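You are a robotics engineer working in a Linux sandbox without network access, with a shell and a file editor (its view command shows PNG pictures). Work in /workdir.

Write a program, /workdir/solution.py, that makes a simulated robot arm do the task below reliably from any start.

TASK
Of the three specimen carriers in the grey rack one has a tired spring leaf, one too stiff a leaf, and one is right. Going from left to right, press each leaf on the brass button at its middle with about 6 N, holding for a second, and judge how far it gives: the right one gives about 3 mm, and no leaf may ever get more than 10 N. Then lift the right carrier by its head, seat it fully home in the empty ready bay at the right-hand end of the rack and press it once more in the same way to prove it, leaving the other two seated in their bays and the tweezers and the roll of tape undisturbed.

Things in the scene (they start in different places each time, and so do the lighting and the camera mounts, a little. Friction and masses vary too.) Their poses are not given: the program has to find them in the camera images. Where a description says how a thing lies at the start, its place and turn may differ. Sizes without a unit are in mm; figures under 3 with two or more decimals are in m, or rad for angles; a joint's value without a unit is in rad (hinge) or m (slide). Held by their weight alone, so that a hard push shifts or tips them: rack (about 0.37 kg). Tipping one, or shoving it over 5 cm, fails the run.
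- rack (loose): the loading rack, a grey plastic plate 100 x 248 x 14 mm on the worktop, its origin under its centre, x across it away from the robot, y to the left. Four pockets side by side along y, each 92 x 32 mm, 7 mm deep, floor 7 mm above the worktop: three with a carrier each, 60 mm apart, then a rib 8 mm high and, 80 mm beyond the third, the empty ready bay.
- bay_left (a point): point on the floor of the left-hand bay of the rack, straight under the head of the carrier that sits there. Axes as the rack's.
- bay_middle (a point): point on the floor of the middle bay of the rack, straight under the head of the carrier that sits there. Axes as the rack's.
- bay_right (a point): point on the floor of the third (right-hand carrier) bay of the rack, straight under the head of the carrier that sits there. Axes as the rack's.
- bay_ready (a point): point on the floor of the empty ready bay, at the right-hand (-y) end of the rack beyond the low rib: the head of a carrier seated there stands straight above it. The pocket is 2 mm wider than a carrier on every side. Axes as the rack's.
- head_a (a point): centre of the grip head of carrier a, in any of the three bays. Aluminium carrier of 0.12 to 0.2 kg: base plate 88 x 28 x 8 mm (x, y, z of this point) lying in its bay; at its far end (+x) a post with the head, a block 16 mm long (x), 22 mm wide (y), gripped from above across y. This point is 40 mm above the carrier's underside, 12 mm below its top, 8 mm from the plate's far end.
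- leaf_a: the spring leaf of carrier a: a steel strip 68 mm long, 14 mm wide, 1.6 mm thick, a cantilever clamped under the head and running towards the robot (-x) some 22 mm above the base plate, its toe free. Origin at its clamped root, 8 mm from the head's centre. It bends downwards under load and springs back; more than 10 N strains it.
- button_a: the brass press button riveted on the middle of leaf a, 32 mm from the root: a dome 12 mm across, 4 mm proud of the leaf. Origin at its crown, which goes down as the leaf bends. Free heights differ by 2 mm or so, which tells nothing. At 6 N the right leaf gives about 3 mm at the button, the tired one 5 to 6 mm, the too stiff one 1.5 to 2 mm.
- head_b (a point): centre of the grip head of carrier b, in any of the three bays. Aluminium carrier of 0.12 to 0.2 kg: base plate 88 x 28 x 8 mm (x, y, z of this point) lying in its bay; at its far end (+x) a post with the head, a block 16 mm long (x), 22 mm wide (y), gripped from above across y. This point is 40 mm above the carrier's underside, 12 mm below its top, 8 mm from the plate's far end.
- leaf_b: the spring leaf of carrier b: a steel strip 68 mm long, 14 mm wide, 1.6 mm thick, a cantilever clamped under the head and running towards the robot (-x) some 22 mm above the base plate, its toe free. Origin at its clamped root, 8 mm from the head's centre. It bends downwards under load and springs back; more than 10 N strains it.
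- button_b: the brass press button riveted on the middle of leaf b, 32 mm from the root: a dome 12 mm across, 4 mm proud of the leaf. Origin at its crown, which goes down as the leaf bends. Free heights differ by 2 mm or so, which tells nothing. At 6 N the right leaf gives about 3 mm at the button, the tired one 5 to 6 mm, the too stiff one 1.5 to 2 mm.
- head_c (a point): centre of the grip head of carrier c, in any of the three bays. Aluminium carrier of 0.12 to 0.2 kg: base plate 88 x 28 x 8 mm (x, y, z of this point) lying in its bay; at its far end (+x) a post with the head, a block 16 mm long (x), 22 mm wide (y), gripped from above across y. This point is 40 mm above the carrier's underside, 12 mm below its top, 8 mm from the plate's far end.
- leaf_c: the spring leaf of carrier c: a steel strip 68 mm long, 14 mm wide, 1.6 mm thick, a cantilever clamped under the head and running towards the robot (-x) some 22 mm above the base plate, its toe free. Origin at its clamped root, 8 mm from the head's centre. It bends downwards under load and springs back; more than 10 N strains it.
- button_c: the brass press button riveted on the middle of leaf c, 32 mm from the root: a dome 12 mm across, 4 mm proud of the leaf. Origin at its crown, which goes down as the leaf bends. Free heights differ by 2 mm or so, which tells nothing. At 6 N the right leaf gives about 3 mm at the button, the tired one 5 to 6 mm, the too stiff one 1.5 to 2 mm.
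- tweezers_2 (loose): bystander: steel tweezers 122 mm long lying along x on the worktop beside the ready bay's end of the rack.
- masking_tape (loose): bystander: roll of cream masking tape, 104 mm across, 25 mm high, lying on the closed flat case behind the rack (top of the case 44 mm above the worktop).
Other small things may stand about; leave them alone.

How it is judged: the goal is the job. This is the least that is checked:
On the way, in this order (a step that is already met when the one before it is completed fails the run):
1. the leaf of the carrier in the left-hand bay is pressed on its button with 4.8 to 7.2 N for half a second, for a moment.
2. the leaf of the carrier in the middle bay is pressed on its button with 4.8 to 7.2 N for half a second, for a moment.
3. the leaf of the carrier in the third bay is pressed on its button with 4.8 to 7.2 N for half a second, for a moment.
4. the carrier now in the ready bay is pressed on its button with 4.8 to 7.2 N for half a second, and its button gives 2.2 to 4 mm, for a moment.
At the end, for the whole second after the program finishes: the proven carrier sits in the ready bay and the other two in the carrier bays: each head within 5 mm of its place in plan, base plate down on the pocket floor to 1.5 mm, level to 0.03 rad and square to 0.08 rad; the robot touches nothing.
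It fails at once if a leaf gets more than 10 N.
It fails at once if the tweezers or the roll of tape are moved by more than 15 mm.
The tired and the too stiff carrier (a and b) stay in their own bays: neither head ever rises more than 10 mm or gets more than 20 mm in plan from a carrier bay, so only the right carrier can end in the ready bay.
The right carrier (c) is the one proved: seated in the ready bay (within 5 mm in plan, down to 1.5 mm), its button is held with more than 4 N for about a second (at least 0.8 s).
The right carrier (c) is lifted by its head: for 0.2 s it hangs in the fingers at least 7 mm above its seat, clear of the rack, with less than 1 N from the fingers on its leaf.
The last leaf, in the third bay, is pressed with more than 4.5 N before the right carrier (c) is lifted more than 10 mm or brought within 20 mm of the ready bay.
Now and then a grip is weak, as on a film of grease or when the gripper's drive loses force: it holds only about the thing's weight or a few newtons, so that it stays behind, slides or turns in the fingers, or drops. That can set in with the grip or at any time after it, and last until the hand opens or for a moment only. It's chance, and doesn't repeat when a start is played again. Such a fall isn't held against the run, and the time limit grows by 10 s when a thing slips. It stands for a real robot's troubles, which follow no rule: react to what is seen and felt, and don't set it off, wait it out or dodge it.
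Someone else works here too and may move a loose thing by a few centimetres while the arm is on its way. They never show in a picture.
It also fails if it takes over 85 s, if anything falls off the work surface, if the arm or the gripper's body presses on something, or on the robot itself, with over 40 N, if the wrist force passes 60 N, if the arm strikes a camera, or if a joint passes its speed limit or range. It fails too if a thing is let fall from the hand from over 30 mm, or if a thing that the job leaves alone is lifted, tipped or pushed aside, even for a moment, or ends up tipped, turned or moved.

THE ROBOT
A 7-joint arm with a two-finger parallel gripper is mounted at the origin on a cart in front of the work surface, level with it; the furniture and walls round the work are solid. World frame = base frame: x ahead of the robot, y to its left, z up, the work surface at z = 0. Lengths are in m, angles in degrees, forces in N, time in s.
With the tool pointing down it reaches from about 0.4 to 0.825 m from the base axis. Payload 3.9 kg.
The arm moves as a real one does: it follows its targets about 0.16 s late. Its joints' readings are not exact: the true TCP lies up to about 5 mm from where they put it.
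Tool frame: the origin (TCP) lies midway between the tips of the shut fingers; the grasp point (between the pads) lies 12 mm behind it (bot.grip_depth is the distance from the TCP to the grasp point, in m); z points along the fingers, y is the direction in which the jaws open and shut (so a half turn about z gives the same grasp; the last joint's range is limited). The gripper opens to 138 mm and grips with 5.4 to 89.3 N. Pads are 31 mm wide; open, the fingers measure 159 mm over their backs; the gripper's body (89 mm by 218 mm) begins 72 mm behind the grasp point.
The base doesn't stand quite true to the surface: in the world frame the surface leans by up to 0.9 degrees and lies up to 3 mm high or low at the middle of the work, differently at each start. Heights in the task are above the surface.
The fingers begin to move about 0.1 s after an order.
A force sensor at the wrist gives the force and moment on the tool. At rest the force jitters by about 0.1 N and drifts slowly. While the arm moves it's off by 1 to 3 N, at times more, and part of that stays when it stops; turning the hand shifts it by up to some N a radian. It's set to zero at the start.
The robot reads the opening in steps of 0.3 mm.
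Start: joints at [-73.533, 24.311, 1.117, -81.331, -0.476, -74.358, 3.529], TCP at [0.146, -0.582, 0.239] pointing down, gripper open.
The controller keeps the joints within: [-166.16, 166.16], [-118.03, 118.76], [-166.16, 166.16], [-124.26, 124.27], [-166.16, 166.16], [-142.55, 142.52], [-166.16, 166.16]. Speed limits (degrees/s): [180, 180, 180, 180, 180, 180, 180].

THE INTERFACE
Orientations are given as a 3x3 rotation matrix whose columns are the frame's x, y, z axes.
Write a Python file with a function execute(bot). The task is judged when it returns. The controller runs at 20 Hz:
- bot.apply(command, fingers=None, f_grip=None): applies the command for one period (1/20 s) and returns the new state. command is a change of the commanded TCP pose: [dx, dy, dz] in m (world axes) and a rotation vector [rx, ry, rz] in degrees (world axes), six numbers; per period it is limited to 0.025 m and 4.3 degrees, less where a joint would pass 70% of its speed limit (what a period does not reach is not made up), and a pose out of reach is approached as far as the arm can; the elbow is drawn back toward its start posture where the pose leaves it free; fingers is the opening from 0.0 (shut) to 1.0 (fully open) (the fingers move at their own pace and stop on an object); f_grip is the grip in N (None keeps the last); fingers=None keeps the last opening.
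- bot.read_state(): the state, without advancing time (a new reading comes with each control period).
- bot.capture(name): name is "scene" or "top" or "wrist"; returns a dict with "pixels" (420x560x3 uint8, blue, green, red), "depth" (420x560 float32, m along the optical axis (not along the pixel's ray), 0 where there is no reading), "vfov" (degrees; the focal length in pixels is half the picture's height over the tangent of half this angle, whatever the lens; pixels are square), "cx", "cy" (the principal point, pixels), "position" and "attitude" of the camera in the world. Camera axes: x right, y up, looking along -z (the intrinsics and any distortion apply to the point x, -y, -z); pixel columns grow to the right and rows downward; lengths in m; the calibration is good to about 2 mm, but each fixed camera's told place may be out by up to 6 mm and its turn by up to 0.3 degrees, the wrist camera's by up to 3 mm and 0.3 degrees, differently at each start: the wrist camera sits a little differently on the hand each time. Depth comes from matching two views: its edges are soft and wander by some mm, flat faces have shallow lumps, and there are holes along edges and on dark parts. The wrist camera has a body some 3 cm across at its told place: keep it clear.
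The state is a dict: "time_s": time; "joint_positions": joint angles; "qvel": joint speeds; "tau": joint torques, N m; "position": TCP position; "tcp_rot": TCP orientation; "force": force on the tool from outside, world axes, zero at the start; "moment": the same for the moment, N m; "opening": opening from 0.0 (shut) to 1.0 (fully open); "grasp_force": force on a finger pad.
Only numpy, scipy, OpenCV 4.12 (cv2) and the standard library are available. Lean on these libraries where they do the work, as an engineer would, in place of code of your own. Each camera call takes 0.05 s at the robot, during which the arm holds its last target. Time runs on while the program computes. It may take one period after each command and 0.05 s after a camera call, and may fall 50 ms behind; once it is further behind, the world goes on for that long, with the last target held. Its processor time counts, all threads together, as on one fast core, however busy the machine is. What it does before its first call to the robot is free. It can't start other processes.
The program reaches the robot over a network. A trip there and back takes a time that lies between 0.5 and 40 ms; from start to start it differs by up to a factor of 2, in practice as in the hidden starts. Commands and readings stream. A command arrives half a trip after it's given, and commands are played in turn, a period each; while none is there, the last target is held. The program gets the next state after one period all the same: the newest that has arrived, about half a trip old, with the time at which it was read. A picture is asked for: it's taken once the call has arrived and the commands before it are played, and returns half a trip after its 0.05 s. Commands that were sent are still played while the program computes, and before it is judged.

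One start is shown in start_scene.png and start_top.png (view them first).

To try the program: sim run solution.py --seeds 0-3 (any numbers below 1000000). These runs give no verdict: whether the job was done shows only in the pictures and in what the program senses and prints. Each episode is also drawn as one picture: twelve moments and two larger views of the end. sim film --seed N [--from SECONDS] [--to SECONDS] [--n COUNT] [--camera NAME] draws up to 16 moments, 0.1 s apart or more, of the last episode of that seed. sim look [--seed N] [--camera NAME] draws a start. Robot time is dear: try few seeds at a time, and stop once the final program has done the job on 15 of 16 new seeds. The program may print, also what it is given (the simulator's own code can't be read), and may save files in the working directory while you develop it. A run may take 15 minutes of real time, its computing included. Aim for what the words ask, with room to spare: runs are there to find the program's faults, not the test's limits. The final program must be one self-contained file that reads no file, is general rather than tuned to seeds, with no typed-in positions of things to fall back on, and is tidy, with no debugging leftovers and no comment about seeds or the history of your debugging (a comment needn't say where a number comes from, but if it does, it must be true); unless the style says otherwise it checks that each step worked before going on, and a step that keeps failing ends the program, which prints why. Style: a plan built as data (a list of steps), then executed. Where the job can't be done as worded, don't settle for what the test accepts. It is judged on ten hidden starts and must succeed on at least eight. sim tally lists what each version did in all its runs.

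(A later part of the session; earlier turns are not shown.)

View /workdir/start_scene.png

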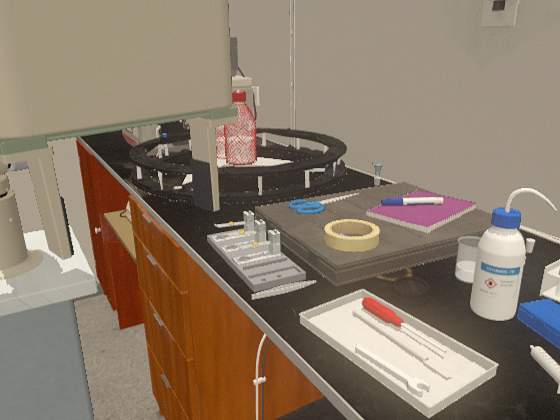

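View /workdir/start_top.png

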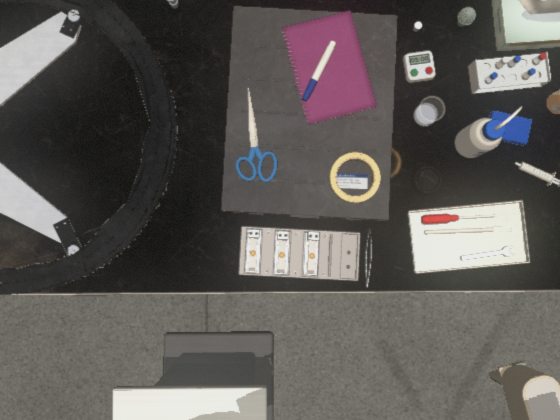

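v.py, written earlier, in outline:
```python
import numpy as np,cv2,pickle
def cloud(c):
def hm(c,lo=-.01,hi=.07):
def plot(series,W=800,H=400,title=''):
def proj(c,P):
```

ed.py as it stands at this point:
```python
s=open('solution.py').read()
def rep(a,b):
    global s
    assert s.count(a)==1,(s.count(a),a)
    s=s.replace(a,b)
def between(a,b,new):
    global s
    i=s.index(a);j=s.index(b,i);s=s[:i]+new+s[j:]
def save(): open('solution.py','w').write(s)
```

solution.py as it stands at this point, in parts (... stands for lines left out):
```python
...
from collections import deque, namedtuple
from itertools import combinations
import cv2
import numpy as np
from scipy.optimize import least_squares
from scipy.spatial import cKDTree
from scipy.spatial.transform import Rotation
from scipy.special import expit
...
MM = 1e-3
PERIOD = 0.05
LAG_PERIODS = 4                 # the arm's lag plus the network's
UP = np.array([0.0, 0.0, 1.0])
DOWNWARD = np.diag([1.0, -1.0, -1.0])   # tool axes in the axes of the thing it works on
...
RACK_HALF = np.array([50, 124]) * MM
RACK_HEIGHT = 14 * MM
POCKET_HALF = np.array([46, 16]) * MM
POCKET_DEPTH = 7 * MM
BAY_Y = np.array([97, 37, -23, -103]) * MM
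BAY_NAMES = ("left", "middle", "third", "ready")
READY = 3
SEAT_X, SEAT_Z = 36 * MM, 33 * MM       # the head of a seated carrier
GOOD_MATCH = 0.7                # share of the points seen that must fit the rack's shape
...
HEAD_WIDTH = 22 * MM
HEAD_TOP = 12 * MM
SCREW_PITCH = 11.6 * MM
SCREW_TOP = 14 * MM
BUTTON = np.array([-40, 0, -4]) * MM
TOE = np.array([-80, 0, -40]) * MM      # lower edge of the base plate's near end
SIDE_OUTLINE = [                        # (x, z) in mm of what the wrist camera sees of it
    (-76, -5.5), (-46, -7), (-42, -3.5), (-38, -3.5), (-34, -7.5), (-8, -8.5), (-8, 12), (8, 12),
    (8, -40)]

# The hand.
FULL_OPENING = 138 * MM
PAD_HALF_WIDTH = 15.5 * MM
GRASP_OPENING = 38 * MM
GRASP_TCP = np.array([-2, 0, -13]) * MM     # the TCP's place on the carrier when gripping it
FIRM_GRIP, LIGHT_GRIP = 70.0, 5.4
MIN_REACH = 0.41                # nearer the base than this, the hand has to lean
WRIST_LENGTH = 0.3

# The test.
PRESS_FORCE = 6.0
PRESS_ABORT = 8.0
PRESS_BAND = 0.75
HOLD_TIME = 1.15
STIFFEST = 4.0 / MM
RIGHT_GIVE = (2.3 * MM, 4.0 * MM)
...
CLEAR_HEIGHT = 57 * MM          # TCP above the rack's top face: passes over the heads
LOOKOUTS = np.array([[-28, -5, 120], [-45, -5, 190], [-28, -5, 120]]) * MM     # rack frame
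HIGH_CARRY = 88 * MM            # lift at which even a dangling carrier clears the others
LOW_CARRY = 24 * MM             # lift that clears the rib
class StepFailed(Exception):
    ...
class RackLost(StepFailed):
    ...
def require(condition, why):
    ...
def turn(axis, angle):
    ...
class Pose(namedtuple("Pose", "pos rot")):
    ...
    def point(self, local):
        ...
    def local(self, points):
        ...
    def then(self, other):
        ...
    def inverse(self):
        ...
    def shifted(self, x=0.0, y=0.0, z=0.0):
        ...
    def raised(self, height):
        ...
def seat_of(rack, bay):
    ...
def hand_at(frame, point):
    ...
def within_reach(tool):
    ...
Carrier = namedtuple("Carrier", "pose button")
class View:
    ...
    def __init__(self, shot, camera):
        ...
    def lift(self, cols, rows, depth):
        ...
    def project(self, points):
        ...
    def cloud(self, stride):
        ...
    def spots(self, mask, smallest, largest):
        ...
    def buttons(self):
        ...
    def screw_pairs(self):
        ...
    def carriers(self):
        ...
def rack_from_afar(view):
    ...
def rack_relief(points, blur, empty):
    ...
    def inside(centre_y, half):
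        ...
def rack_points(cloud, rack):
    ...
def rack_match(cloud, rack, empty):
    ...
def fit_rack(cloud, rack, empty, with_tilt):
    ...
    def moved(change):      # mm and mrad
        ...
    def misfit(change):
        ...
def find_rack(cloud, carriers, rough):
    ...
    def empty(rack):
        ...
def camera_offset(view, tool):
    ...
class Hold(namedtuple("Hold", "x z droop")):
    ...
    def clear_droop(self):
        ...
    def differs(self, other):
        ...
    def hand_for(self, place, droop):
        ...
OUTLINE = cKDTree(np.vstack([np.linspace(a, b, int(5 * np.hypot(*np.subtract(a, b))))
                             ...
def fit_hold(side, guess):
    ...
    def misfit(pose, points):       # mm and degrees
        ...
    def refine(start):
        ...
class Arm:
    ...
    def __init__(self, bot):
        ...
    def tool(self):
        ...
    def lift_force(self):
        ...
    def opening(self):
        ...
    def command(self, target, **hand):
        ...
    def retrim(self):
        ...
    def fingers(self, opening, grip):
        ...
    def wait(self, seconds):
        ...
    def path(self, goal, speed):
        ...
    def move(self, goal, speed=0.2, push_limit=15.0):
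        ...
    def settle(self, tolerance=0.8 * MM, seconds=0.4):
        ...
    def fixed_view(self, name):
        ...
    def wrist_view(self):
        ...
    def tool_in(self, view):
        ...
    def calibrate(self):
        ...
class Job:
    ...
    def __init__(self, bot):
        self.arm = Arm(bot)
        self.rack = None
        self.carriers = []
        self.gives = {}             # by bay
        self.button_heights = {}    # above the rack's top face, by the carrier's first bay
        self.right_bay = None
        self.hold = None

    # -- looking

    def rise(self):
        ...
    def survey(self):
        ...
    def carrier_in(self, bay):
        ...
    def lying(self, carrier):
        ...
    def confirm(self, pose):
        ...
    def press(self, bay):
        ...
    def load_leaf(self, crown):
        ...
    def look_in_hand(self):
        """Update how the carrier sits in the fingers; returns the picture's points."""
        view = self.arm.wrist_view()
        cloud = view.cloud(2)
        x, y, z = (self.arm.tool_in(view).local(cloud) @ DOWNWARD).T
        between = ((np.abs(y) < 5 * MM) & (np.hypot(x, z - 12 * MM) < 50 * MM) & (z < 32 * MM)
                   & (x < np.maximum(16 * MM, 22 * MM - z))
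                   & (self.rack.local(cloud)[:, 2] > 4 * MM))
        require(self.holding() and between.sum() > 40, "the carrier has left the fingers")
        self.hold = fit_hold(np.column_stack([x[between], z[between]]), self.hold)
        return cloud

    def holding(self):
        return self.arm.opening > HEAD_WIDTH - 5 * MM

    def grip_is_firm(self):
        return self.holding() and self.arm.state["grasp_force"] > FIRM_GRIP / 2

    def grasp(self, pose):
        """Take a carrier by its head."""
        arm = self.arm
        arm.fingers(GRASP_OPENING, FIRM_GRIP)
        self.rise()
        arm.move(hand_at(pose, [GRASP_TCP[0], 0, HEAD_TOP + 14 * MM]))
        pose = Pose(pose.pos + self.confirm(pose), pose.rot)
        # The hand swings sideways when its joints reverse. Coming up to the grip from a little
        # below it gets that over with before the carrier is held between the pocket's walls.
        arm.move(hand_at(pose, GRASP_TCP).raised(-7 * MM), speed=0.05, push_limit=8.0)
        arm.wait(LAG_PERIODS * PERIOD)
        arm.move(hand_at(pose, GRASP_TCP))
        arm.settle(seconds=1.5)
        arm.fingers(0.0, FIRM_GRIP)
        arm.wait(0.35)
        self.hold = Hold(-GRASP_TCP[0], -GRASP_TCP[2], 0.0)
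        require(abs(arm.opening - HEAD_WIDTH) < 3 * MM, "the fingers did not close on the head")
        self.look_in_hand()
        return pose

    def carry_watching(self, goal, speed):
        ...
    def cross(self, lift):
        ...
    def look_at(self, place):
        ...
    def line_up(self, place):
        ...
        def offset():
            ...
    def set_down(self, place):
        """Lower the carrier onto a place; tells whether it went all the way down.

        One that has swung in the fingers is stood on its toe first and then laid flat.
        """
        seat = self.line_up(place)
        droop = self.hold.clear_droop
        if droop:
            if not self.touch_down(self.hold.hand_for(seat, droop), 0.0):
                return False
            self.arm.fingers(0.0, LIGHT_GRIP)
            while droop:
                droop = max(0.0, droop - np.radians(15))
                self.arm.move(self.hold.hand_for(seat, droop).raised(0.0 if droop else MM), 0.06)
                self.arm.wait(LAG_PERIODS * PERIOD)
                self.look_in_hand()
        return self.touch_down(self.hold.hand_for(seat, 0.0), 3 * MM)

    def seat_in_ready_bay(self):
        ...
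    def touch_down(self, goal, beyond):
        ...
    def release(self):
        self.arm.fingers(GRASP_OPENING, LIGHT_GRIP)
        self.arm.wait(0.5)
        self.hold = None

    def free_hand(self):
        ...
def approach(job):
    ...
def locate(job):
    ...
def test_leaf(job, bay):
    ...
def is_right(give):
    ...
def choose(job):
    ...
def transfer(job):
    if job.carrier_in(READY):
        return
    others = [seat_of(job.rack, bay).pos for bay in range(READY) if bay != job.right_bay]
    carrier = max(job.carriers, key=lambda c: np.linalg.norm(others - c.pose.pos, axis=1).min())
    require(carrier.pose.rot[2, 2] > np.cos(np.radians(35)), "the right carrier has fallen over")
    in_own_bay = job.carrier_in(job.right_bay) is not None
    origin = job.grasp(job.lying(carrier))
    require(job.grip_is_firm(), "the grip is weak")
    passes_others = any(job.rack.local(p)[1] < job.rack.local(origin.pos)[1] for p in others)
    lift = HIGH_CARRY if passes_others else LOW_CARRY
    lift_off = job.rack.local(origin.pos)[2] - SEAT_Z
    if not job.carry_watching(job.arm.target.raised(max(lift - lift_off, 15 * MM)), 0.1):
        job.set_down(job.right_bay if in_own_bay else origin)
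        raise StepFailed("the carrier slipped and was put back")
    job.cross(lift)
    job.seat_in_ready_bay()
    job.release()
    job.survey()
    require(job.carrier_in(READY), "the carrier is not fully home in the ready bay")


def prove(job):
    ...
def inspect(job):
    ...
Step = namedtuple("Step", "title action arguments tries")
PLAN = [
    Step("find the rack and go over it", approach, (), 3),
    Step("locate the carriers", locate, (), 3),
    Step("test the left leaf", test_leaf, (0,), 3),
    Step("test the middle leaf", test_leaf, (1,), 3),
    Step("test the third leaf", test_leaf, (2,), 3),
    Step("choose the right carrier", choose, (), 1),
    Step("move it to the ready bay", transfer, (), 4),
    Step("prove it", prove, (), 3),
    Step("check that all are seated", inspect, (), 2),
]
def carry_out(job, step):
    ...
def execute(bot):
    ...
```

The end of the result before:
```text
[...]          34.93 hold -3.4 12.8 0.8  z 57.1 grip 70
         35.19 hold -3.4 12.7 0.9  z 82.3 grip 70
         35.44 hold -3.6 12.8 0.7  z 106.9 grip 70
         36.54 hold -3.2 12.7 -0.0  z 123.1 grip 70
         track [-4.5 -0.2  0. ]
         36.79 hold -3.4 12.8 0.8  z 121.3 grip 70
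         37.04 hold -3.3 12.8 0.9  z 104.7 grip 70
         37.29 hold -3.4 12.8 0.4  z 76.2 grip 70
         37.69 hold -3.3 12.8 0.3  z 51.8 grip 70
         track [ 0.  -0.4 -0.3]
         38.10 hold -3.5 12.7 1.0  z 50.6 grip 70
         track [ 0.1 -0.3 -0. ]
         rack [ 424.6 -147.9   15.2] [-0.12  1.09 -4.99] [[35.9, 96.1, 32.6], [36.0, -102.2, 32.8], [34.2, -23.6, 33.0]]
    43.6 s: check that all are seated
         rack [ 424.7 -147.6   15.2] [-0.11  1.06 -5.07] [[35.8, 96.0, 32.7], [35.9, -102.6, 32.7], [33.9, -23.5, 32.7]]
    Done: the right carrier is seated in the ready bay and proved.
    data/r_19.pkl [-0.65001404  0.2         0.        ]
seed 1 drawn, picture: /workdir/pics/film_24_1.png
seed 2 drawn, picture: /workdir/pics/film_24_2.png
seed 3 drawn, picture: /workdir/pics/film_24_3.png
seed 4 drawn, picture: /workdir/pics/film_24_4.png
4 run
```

```bash
cd /workdir; python3 -c "
from v import *
rows=[]
for n,t in ((18,12),(16,13.5),(19,12)):
  L,I,e,r=pickle.load(open(f'data/r_{n}.pkl','rb'))
  c=[c for c in I if c['s']['time_s']>t-1 and not c['hold']][0]
  z=lambda im:cv2.resize(im[40:330,40:500],None,fx=1.7,fy=1.7)
  rows.append(np.hstack([z(c['pixels']),z(hm(c,0,.08))]))
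cv2.imwrite('pics/a.png',np.vstack(rows))
"; python3 - <<'E'
import pickle,numpy as np
L,I,e,r=pickle.load(open('/workdir/data/r_19.pkl','rb'))
for l in L:
    if 9.6<l['time_s']<10.8: print(round(l['time_s'],2),round(l['opening']*138,1),round(l['grasp_force'],1),l.get('fingers',0)*138,l['force'].round(1))
E
```

View /workdir/pics/a.png

```text
9.62 21.8 70.0 0 [ 2.9 -1.  -3. ]
9.68 21.8 70.0 0 [ 2.4 -0.7 -3.2]
9.72 21.8 70.0 0 [ 2.  -0.7 -3.2]
9.78 21.8 70.0 0 [ 2.4 -0.8 -3. ]
9.82 22.1 5.4 21.8 [ 2.4 -1.  -3.3]
9.88 22.1 5.4 21.900000000000002 [ 2.  -0.6 -3.5]
9.93 22.1 5.4 22.000000000000004 [ 2.3  1.  -3.5]
9.97 22.1 5.4 22.100000000000005 [ 2.6  1.  -3.2]
10.03 22.1 2.4 22.200000000000006 [ 1.7 -0.6 -3.3]
10.07 22.1 0.0 22.200000000000006 [ 1.6 -0.6 -0.7]
10.12 22.1 0.0 22.200000000000006 [ 2.2 -0.  -1.4]
10.18 22.1 0.0 22.200000000000006 [ 2.  -0.4 -1.3]
10.22 22.1 0.0 22.200000000000006 [ 2.6  0.4 -1.2]
10.28 22.1 0.0 22.200000000000006 [ 2.2 -0.5 -1.9]
10.32 22.1 0.0 22.200000000000006 [ 2.1 -0.7 -2.5]
10.38 22.1 0.0 22.200000000000006 [ 2.  -0.7 -2.5]
10.43 22.1 0.0 22.200000000000006 [ 2.1 -0.5 -2.1]
10.47 22.1 0.0 22.200000000000006 [ 2.1 -1.  -2. ]
10.53 22.1 0.0 22.200000000000006 [ 1.9 -0.7 -2.5]
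10.57 22.1 0.0 22.200000000000006 [ 2.3 -1.  -1.9]
10.62 22.1 0.0 22.200000000000006 [ 1.1 -3.4 -1.5]
10.68 22.1 0.0 22.200000000000006 [ 1.6 -2.2 -1.1]
10.78 22.1 0.0 22.200000000000006 [ 1.6 -2.4 -1.9]
```

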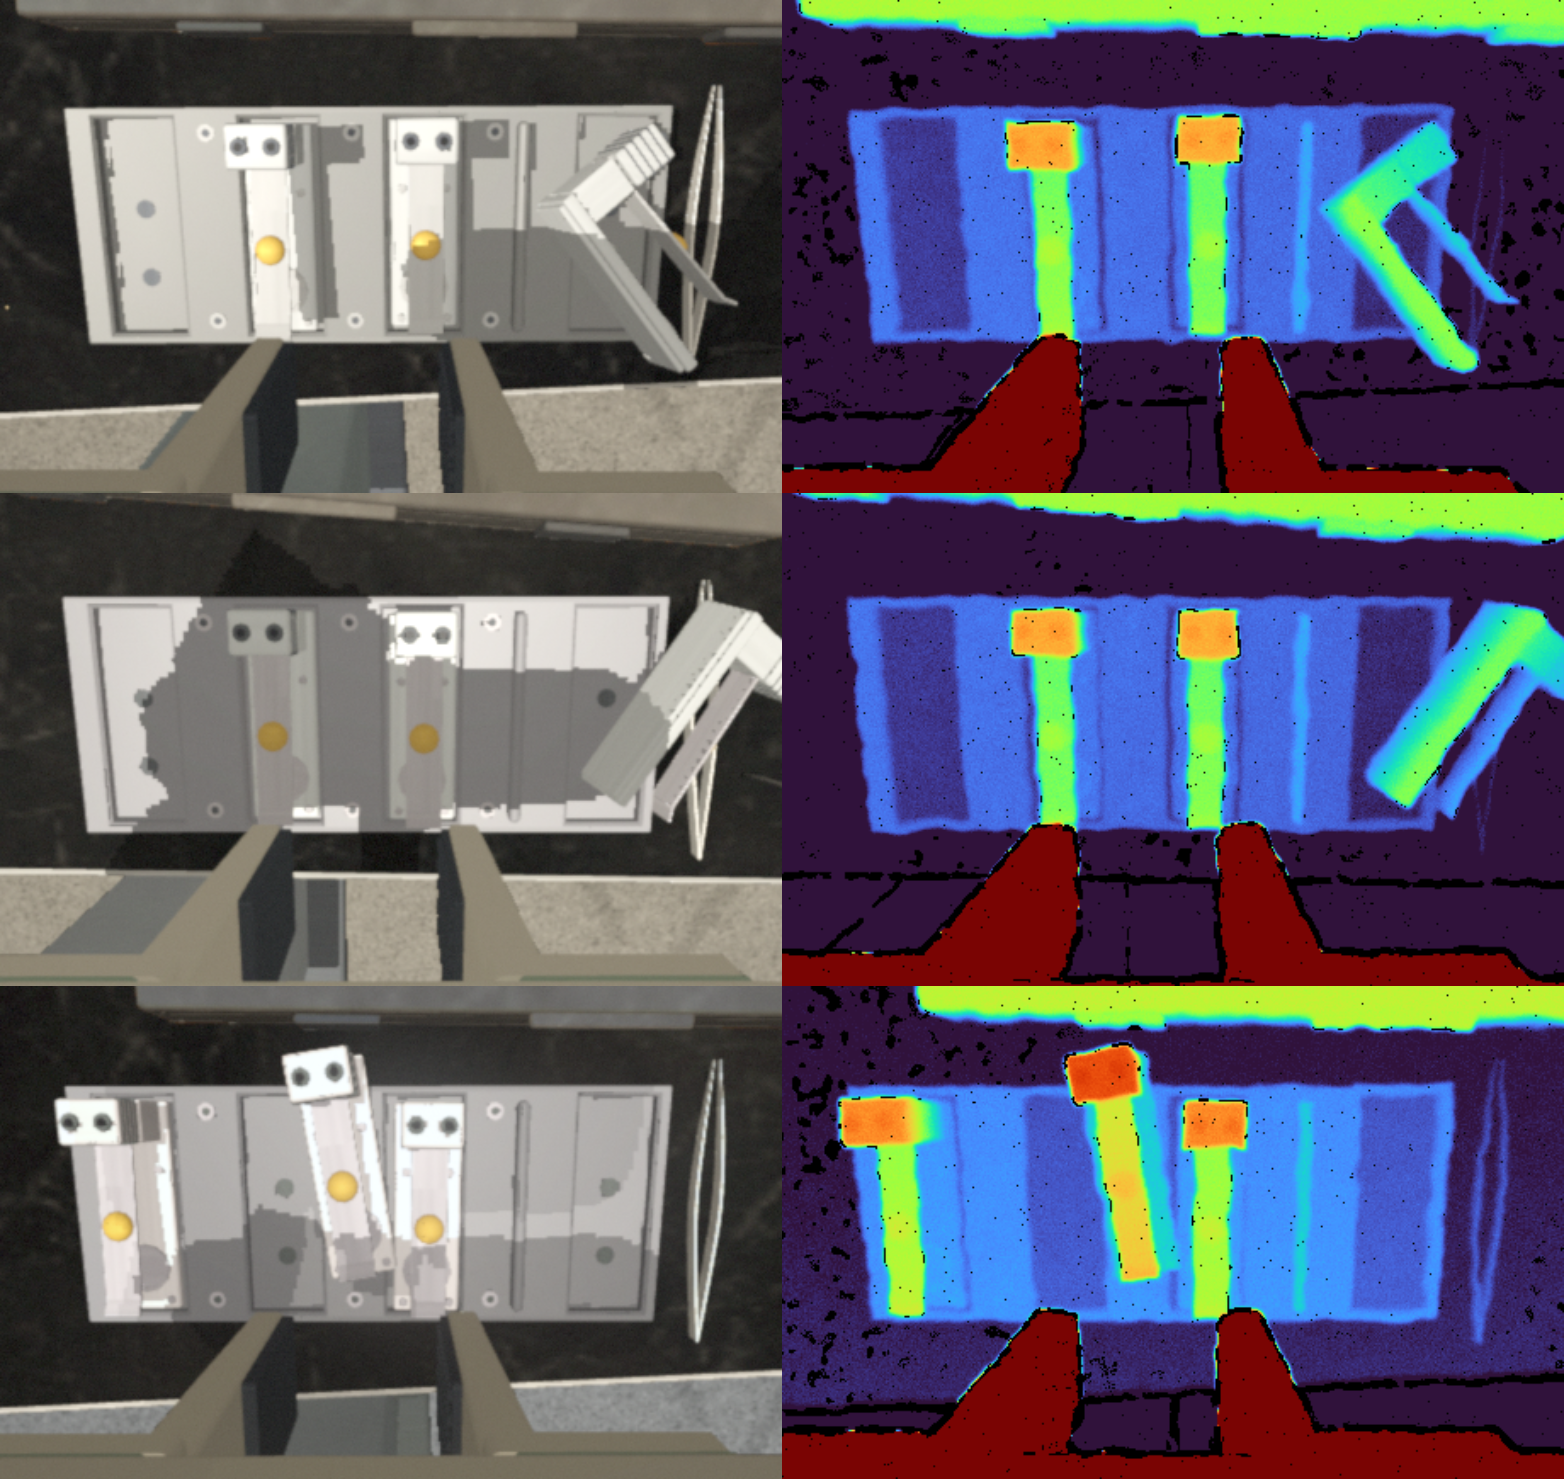

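```bash
cd /workdir; python3 - <<'E'
from ed import *
rep('''        return self.arm.opening > HEAD_WIDTH - 5 * MM
''','''        return self.arm.opening > HEAD_WIDTH - 5 * MM and self.arm.state["grasp_force"] > 0.2
''')
rep('''        self.hold = fit_hold(np.column_stack([x[between], z[between]]), self.hold)
''','''        hold = fit_hold(np.column_stack([x[between], z[between]]), self.hold)
        require(abs(hold.x) < PAD_HALF_WIDTH + 5 * MM and hold.z > -HEAD_TOP,
                "the carrier's head has slid out of the fingers")
        self.hold = hold
''')
rep("droop = max(0.0, droop - np.radians(15))","droop = max(0.0, min(droop, self.hold.droop) - np.radians(15))")
between("    def grasp(self, pose):","        arm.settle(seconds=1.5)",'''    def grasp(self, pose, room, in_pocket):
        """Take a carrier by its head, which has some room to the next; returns its pose."""
        arm = self.arm
        self.clearing = np.clip(2 * (room - FINGER_ROOM), HEAD_WIDTH + 5 * MM, GRASP_OPENING)
        self.rise()
        arm.fingers(self.clearing, FIRM_GRIP)
        arm.move(hand_at(pose, [GRASP_TCP[0], 0, HEAD_TOP + 14 * MM]))
        pose = Pose(pose.pos + self.confirm(pose), pose.rot)
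        if in_pocket:
            # The hand swings sideways when its joints reverse. Coming up to the grip from a
            # little below gets that over with before it can drag the rack by the carrier.
            arm.move(hand_at(pose, GRASP_TCP).raised(-7 * MM), speed=0.05, push_limit=8.0)
            arm.wait(LAG_PERIODS * PERIOD)
        arm.move(hand_at(pose, GRASP_TCP), speed=0.05, push_limit=8.0)
''')
rep("self.arm.fingers(GRASP_OPENING, LIGHT_GRIP)","self.arm.fingers(self.clearing, LIGHT_GRIP)")
rep('''        self.hold = None

    # -- looking''','''        self.hold = None
        self.clearing = GRASP_OPENING   # the opening that clears the head and its neighbours

    # -- looking''')
rep('''GRASP_TCP =''','''FINGER_ROOM = 27 * MM           # from a pad's face to the middle of a head that the finger clears
GRASP_TCP =''')
between("    carrier = max(job.carriers","    require(job.grip_is_firm()",'''
    def room(carrier):
        return np.linalg.norm((others - carrier.pose.pos)[:, :2], axis=1).min()

    carrier = max(job.carriers, key=room)
    require(carrier.pose.rot[2, 2] > np.cos(np.radians(35)), "the right carrier has fallen over")
    in_own_bay = job.carrier_in(job.right_bay) is not None
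    origin = job.grasp(job.lying(carrier), room(carrier), in_own_bay)
''')
save()
E
cat > f2.py <<'E'

CASES=CASES_HERE
def pick(job):
    job.case=min(CASES,key=lambda c:abs(c[0]-job.rack.pos[1]*1e3));job.right_bay=job.case[1];print('CASE',job.case)
PLAN=PLAN[:2]+[Step('pick',pick,(),1),PLAN[6],PLAN[8]]
def FAULT(s,k):
    j=s.job;t=j.arm.state['time_s']
    if s.g=='done' or not hasattr(j,'case'): return k
    if s.f is None and j.hold: s.f=t
    if s.f is None or t<s.f+j.case[2]: return k
    s.g='done';h0=j.hold;g=21.95;Z=np.zeros(6)
    for n in range(60):
        j.arm.state=s.b.apply(Z,fingers=g/138,f_grip=5.4)
        try: j.look_in_hand()
        except StepFailed as e: print('inj',e);break
        if np.degrees(j.hold.droop)>j.case[3] or j.hold.z<5e-3: break
        if j.hold.droop<.05 and n%2: g+=.015 if j.arm.state['grasp_force']<5.3 else .03
    print('inj end',g,j.arm.state['grasp_force'])
    for n in range(4): j.arm.state=s.b.apply(Z,fingers=0.,f_grip=70)
    j.hold=h0
    return k
E
sed "s/CASES_HERE/[(-190,0,1.5,15),(-114,2,1.2,8),(-148,1,.8,25)]/" f2.py > f.py; python3 mk.py f.py; sim run dev.py --seeds 2,4,5 | grep -v confirm
```

```text
seed 2: ran (34.53 s, 0.47 s of it while the program computed)
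  peaks (forces smoothed over 0.04 s; joint_speed as a share of its limit): {'wrist_N': 9.31, 'joint_speed': 0.15}
  printed:
    0.0 s: find the rack and go over it
    3.8 s: locate the carriers
         rack [ 428.2 -190.6   10.7] [ 0.59  0.4  -3.7 ] [[35.4, 97.3, 32.9], [34.9, 37.4, 33.2], [35.7, -22.5, 33.2]]
    4.3 s: pick
    CASE (-190, 0, 1.5, 15)
    4.3 s: move it to the ready bay
         8.28 hold 1.5 13.2 -0.3  z 32.0 grip 70
         8.53 hold 1.8 13.2 -0.3  z 33.1 grip 70
         8.78 hold 1.6 13.1 -0.4  z 47.7 grip 70
         9.03 hold 1.7 13.2 -0.3  z 73.1 grip 70
         9.28 hold 1.8 13.3 -0.1  z 99.0 grip 70
         9.83 hold 1.6 13.3 0.1  z 121.1 grip 5
         9.93 hold 1.7 13.2 -0.3  z 122.3 grip 5
         10.03 hold 1.7 13.2 -0.2  z 121.6 grip 4
         10.13 hold 1.7 13.2 0.1  z 120.7 grip 3
         10.23 hold 1.7 13.2 1.3  z 120.1 grip 3
         10.33 hold 1.6 13.1 1.5  z 119.6 grip 3
         10.44 hold 1.7 13.0 5.0  z 119.3 grip 2
         10.54 hold 1.6 12.6 9.9  z 119.1 grip 2
         10.64 hold 1.6 11.9 17.7  z 119.2 grip 2
    inj end 22.01 1.9929313939064741
         11.94 hold 1.6 11.8 20.5  z 117.2 grip 70
         track [ 0.6  0.7 -0. ]
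         12.19 hold 1.6 11.7 20.5  z 116.1 grip 70
         12.44 hold 1.7 11.6 20.7  z 101.0 grip 70
         12.70 hold 1.7 11.6 20.4  z 79.9 grip 70
         13.00 hold 1.5 11.8 20.7  z 72.7 grip 70
         track [ 0.1 -0.5  0. ]
         16.55 hold 1.6 11.7 5.5  z 38.0 grip 5
         17.10 hold 0.6 13.0 3.3  z 33.7 grip 5
         rack [ 427.3 -190.9   10.8] [ 0.48  0.41 -4.11] [[35.1, 36.8, 33.1], [35.7, -22.9, 32.9], [36.8, -103.0, 37.0]]
      failed at 21.2 s: the carrier is not fully home in the ready bay
         rack [ 427.3 -191.    10.8] [ 0.47  0.38 -4.13] [[36.8, -102.9, 36.6], [35.1, 36.9, 32.9], [35.7, -22.7, 32.9]]
         24.72 hold 2.1 13.5 2.9  z 33.2 grip 52
         24.82 hold 2.2 13.5 2.9  z 33.2 grip 6
         track [0. 0. 0.]
         25.57 hold 2.3 13.7 3.1  z 33.1 grip 5
         track [0. 0. 0.]
         25.82 hold 2.3 13.9 2.9  z 32.7 grip 5
         26.32 hold 3.6 6.4 -0.4  z 36.3 grip 5
         track [0. 0. 0.]
      failed at 27.0 s: the carrier slipped and was put back
         rack [ 427.2 -191.2   10.8] [ 0.51  0.36 -3.79] [[35.9, -102.8, 33.0], [35.3, 36.8, 32.7], [35.7, -22.7, 32.8]]
    32.6 s: check that all are seated
         rack [ 427.4 -190.9   10.7] [ 0.48  0.4  -4.02] [[36.1, -102.7, 33.0], [35.1, 36.5, 32.9], [35.5, -23.2, 32.9]]
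    Done: the right carrier is seated in the ready bay and proved.
    data/r_21.pkl [-3.9276855  0.6        0.       ]
seed 4: stopped at 46.63 s: the program stopped with an error, or used up its computing time (46.63 s, 0.38 s of it while the program computed)
  peaks (forces smoothed over 0.04 s; joint_speed as a share of its limit): {'wrist_N': 8.85, 'joint_speed': 0.16}
  printed:
    Traceback (most recent call last):
      File "/workdir/dev.py", line 876, in execute
        pickle.dump((r.L,r.I,r.job.arm.camera_error,tuple(r.job.rack)),open(n,'wb'))
        ~~~~~~~~~~~^^^^^^^^^^^^^^^^^^^^^^^^^^^^^^^^^^^^^^^^^^^^^^^^^^^^^^^^^^^^^^^^^
    OSError: [Errno 27] File too large
    0.0 s: find the rack and go over it
    3.8 s: locate the carriers
         rack [ 435.3 -147.8   14.9] [-0.03  1.03 -3.67] [[35.1, 96.1, 32.4], [35.7, 37.0, 32.7], [35.6, -21.9, 32.7]]
    4.3 s: pick
    CASE (-148, 1, 0.8, 25)
    4.3 s: move it to the ready bay
         8.47 hold 1.8 13.0 -0.1  z 34.2 grip 70
         8.72 hold 1.7 13.0 -0.4  z 35.2 grip 70
         8.97 hold 1.9 13.0 -0.7  z 50.0 grip 70
         9.22 hold 2.0 13.1 -0.7  z 75.5 grip 70
         9.38 hold 1.8 12.9 -0.8  z 92.3 grip 5
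         9.47 hold 1.8 13.0 -0.7  z 98.9 grip 5
         9.57 hold 1.9 13.0 -0.2  z 100.8 grip 4
         9.68 hold 1.6 13.0 0.4  z 101.1 grip 3
         9.78 hold 1.9 12.9 0.4  z 101.3 grip 3
         9.88 hold 1.8 13.0 0.2  z 101.3 grip 2
         9.98 hold 1.8 13.0 0.1  z 101.4 grip 2
         10.08 hold 1.8 12.8 1.8  z 101.5 grip 2
         10.18 hold 1.4 11.6 16.7  z 101.5 grip 2
         10.29 hold 1.4 10.2 30.0  z 101.6 grip 1
    inj end 22.025000000000002 1.4787103235721588
         10.69 hold 1.5 9.7 32.4  z 104.2 grip 70
         10.69 hold 1.5 9.8 32.5  z 104.2 grip 70
         track [-0.4  0.   0.2]
         10.99 hold 1.4 9.7 32.5  z 116.1 grip 70
         11.24 hold 1.5 9.7 32.6  z 106.2 grip 70
         11.64 hold 1.5 9.7 32.4  z 91.7 grip 70
         track [-0.  -0.1 -0.1]
         15.15 hold 7.7 4.1 12.0  z 59.6 grip 5
         15.81 hold 6.9 3.8 -0.0  z 45.0 grip 5
      failed at 17.0 s: the carrier slipped and was put back
         rack [ 435.  -148.    15.1] [-0.1   1.03 -3.43] [[35.9, 96.0, 32.5], [35.6, 37.2, 32.5], [36.0, -22.1, 33.0]]
         27.21 hold 2.2 13.4 -0.7  z 33.7 grip 70
         27.31 hold 2.1 13.4 -0.4  z 33.7 grip 5
         track [ 0.1  0.4 -0.2]
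         27.71 hold 2.1 12.6 -0.3  z 34.6 grip 5
         track [-0.  -0.2 -0. ]
      failed at 29.1 s: the carrier slipped and was put back
         rack [ 435.2 -147.9   15.1] [-0.09  1.08 -3.47] [[36.4, 36.7, 32.9], [35.7, 96.1, 32.6], [35.7, -22.0, 33.0]]
         37.22 hold 2.2 13.3 -0.1  z 33.8 grip 70
         37.47 hold 2.2 13.2 -0.1  z 35.0 grip 70
         37.72 hold 2.2 13.3 -0.3  z 50.0 grip 70
         37.97 hold 2.4 13.3 -0.8  z 75.4 grip 70
         38.22 hold 2.2 13.4 -0.0  z 101.5 grip 70
         39.42 hold 2.2 13.3 -0.4  z 125.0 grip 70
         track [ 0.6 -0.2  0. ]
         39.67 hold 2.4 13.1 -0.6  z 121.1 grip 70
         39.92 hold 2.2 13.3 -0.2  z 104.3 grip 70
         40.17 hold 2.2 13.2 -0.4  z 75.4 grip 70
         40.58 hold 2.2 13.3 -0.4  z 51.0 grip 70
         track [-0.1  0.1 -0.3]
         rack [ 435.1 -148.1   15. ] [-0.1   1.07 -3.29] [[36.0, 96.2, 32.7], [35.5, -21.8, 32.8], [34.7, -101.9, 32.5]]
    46.1 s: check that all are seated
         rack [ 435.  -148.    15.1] [-0.11  1.08 -3.26] [[36.2, 96.2, 32.6], [35.7, -22.3, 32.8], [34.8, -102.4, 32.5]]
    Done: the right carrier is seated in the ready bay and proved.
    data/r_22.pkl [-0.65001404  0.2         0.        ]
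seed 5: stopped at 25.13 s: the program stopped with an error, or used up its computing time (25.13 s, 0.23 s of it while the program computed)
  peaks (forces smoothed over 0.04 s; joint_speed as a share of its limit): {'wrist_N': 7.22, 'joint_speed': 0.18}
  printed:
    Traceback (most recent call last):
      File "/workdir/dev.py", line 876, in execute
        pickle.dump((r.L,r.I,r.job.arm.camera_error,tuple(r.job.rack)),open(n,'wb'))
        ~~~~~~~~~~~^^^^^^^^^^^^^^^^^^^^^^^^^^^^^^^^^^^^^^^^^^^^^^^^^^^^^^^^^^^^^^^^^
    OSError: [Errno 27] File too large
    0.0 s: find the rack and go over it
    3.9 s: locate the carriers
         rack [ 432.2 -114.1   11.6] [ 0.83  0.49 -2.37] [[35.0, 97.0, 32.6], [34.6, 38.2, 32.5], [35.4, -21.6, 32.9]]
    4.5 s: pick
    CASE (-114, 2, 1.2, 8)
    4.5 s: move it to the ready bay
         8.12 hold 2.0 13.4 -1.0  z 30.8 grip 70
         8.38 hold 2.0 13.4 -0.9  z 32.1 grip 70
         8.62 hold 2.0 13.5 -0.7  z 45.1 grip 70
         8.93 hold 2.0 13.3 -0.7  z 54.8 grip 70
         9.18 hold 2.0 13.4 -1.2  z 57.4 grip 70
         9.38 hold 1.9 13.3 -0.6  z 56.4 grip 5
         9.48 hold 1.9 13.3 -0.5  z 55.5 grip 5
         9.58 hold 1.9 13.4 -1.1  z 54.8 grip 5
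         9.68 hold 2.1 13.4 -0.7  z 54.6 grip 4
         9.78 hold 1.8 13.1 2.6  z 54.4 grip 3
         9.88 hold 1.7 13.1 3.1  z 54.3 grip 2
         9.98 hold 1.8 13.2 3.0  z 54.3 grip 2
         10.08 hold 1.6 13.2 3.8  z 54.4 grip 2
         10.19 hold 1.9 13.1 3.4  z 54.4 grip 2
         10.29 hold 1.9 13.1 3.0  z 54.4 grip 2
         10.39 hold 1.8 13.1 3.6  z 54.4 grip 2
         10.49 hold 1.7 13.2 3.3  z 54.1 grip 2
         10.59 hold 1.8 13.1 3.1  z 54.1 grip 2
         10.69 hold 1.6 13.1 3.7  z 54.1 grip 2
         10.80 hold 1.8 13.1 3.6  z 54.1 grip 2
         10.90 hold 1.8 13.0 3.4  z 54.4 grip 2
         11.00 hold 1.8 13.1 3.5  z 54.4 grip 2
         11.10 hold 1.8 13.1 3.5  z 54.5 grip 2
         11.20 hold 1.8 13.1 3.6  z 54.5 grip 2
         11.30 hold 1.8 13.1 3.4  z 54.5 grip 2
         11.40 hold 1.8 13.2 3.6  z 54.5 grip 2
         11.51 hold 1.9 13.2 3.5  z 54.5 grip 2
         11.61 hold 1.8 13.1 3.5  z 54.5 grip 2
         11.71 hold 1.8 13.2 3.6  z 54.5 grip 2
         11.81 hold 1.8 13.2 3.3  z 54.4 grip 2
         11.91 hold 1.8 13.2 3.3  z 54.2 grip 2
         12.01 hold 1.8 13.1 3.4  z 54.2 grip 2
         12.11 hold 1.8 13.1 3.2  z 54.2 grip 2
         12.22 hold 1.8 13.1 3.1  z 54.2 grip 2
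         12.32 hold 1.8 13.3 3.5  z 54.2 grip 2
         12.42 hold 1.7 13.1 3.6  z 54.2 grip 2
         12.52 hold 1.8 13.2 3.6  z 54.2 grip 2
         12.62 hold 1.9 13.2 3.6  z 54.2 grip 2
         12.72 hold 1.9 13.1 3.2  z 54.2 grip 2
         12.82 hold 1.8 13.1 3.8  z 54.2 grip 2
         12.93 hold 1.8 13.2 3.6  z 54.2 grip 2
         13.03 hold 1.7 13.2 3.7  z 54.3 grip 2
         13.12 hold 1.8 13.0 3.3  z 54.3 grip 2
         13.22 hold 1.9 13.2 3.5  z 54.3 grip 2
         13.32 hold 1.9 13.1 3.3  z 54.3 grip 2
         13.43 hold 1.9 13.1 3.7  z 54.3 grip 2
         13.53 hold 1.8 13.2 3.6  z 54.0 grip 2
         13.63 hold 1.9 13.2 3.9  z 54.3 grip 2
         13.73 hold 2.0 13.1 3.3  z 54.4 grip 2
         13.83 hold 1.8 13.2 3.7  z 54.4 grip 2
         13.93 hold 1.7 13.1 3.8  z 54.4 grip 2
         14.03 hold 1.7 13.1 3.7  z 54.4 grip 2
         14.14 hold 1.9 13.2 3.5  z 54.4 grip 2
         14.24 hold 1.8 13.1 3.2  z 54.4 grip 2
         14.34 hold 1.8 13.1 3.8  z 54.4 grip 2
         14.44 hold 1.8 13.3 3.4  z 54.4 grip 2
         14.54 hold 1.7 13.2 3.7  z 54.4 grip 2
         14.64 hold 1.7 13.1 3.7  z 54.4 grip 2
         14.74 hold 1.8 13.2 3.7  z 54.5 grip 2
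         14.85 hold 1.8 13.1 3.8  z 54.4 grip 2
         14.95 hold 1.8 13.1 3.3  z 54.5 grip 2
         15.05 hold 1.7 13.2 3.8  z 54.5 grip 2
         15.15 hold 1.9 13.2 3.5  z 54.5 grip 2
         15.25 hold 1.8 13.2 3.5  z 54.5 grip 2
         15.35 hold 1.8 13.2 3.4  z 54.5 grip 2
    inj end 21.995 2.478475011885166
         15.71 hold 1.7 13.2 3.7  z 54.0 grip 70
         16.96 hold 1.9 13.1 3.1  z 120.2 grip 70
         track [ 1.   0.8 -0. ]
         17.21 hold 1.9 13.1 3.7  z 116.4 grip 70
         17.46 hold 1.9 13.2 3.4  z 98.5 grip 70
         17.71 hold 1.7 13.1 3.4  z 69.9 grip 70
         18.21 hold 1.8 13.2 4.0  z 50.4 grip 70
         track [ 0.1 -0.3 -0.1]
         21.31 hold 2.0 13.0 -0.7  z 30.3 grip 5
         rack [ 432.4 -114.3   11.6] [ 0.76  0.57 -2.49] [[34.5, 96.5, 32.7], [34.5, 38.0, 33.1], [34.5, -101.5, 32.8]]
    24.6 s: check that all are seated
         rack [ 432.2 -114.3   11.7] [ 0.77  0.5  -2.3 ] [[34.5, -101.9, 32.9], [35.1, 97.0, 32.4], [35.0, 38.2, 33.0]]
    Done: the right carrier is seated in the ready bay and proved.
    data/r_20.pkl [0.79296028 1.         0.        ]
seed 2 drawn, picture: /workdir/pics/film_27_2.png
seed 4 drawn, picture: /workdir/pics/film_27_4.png
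seed 5 drawn, picture: /workdir/pics/film_27_5.png
3 run
```

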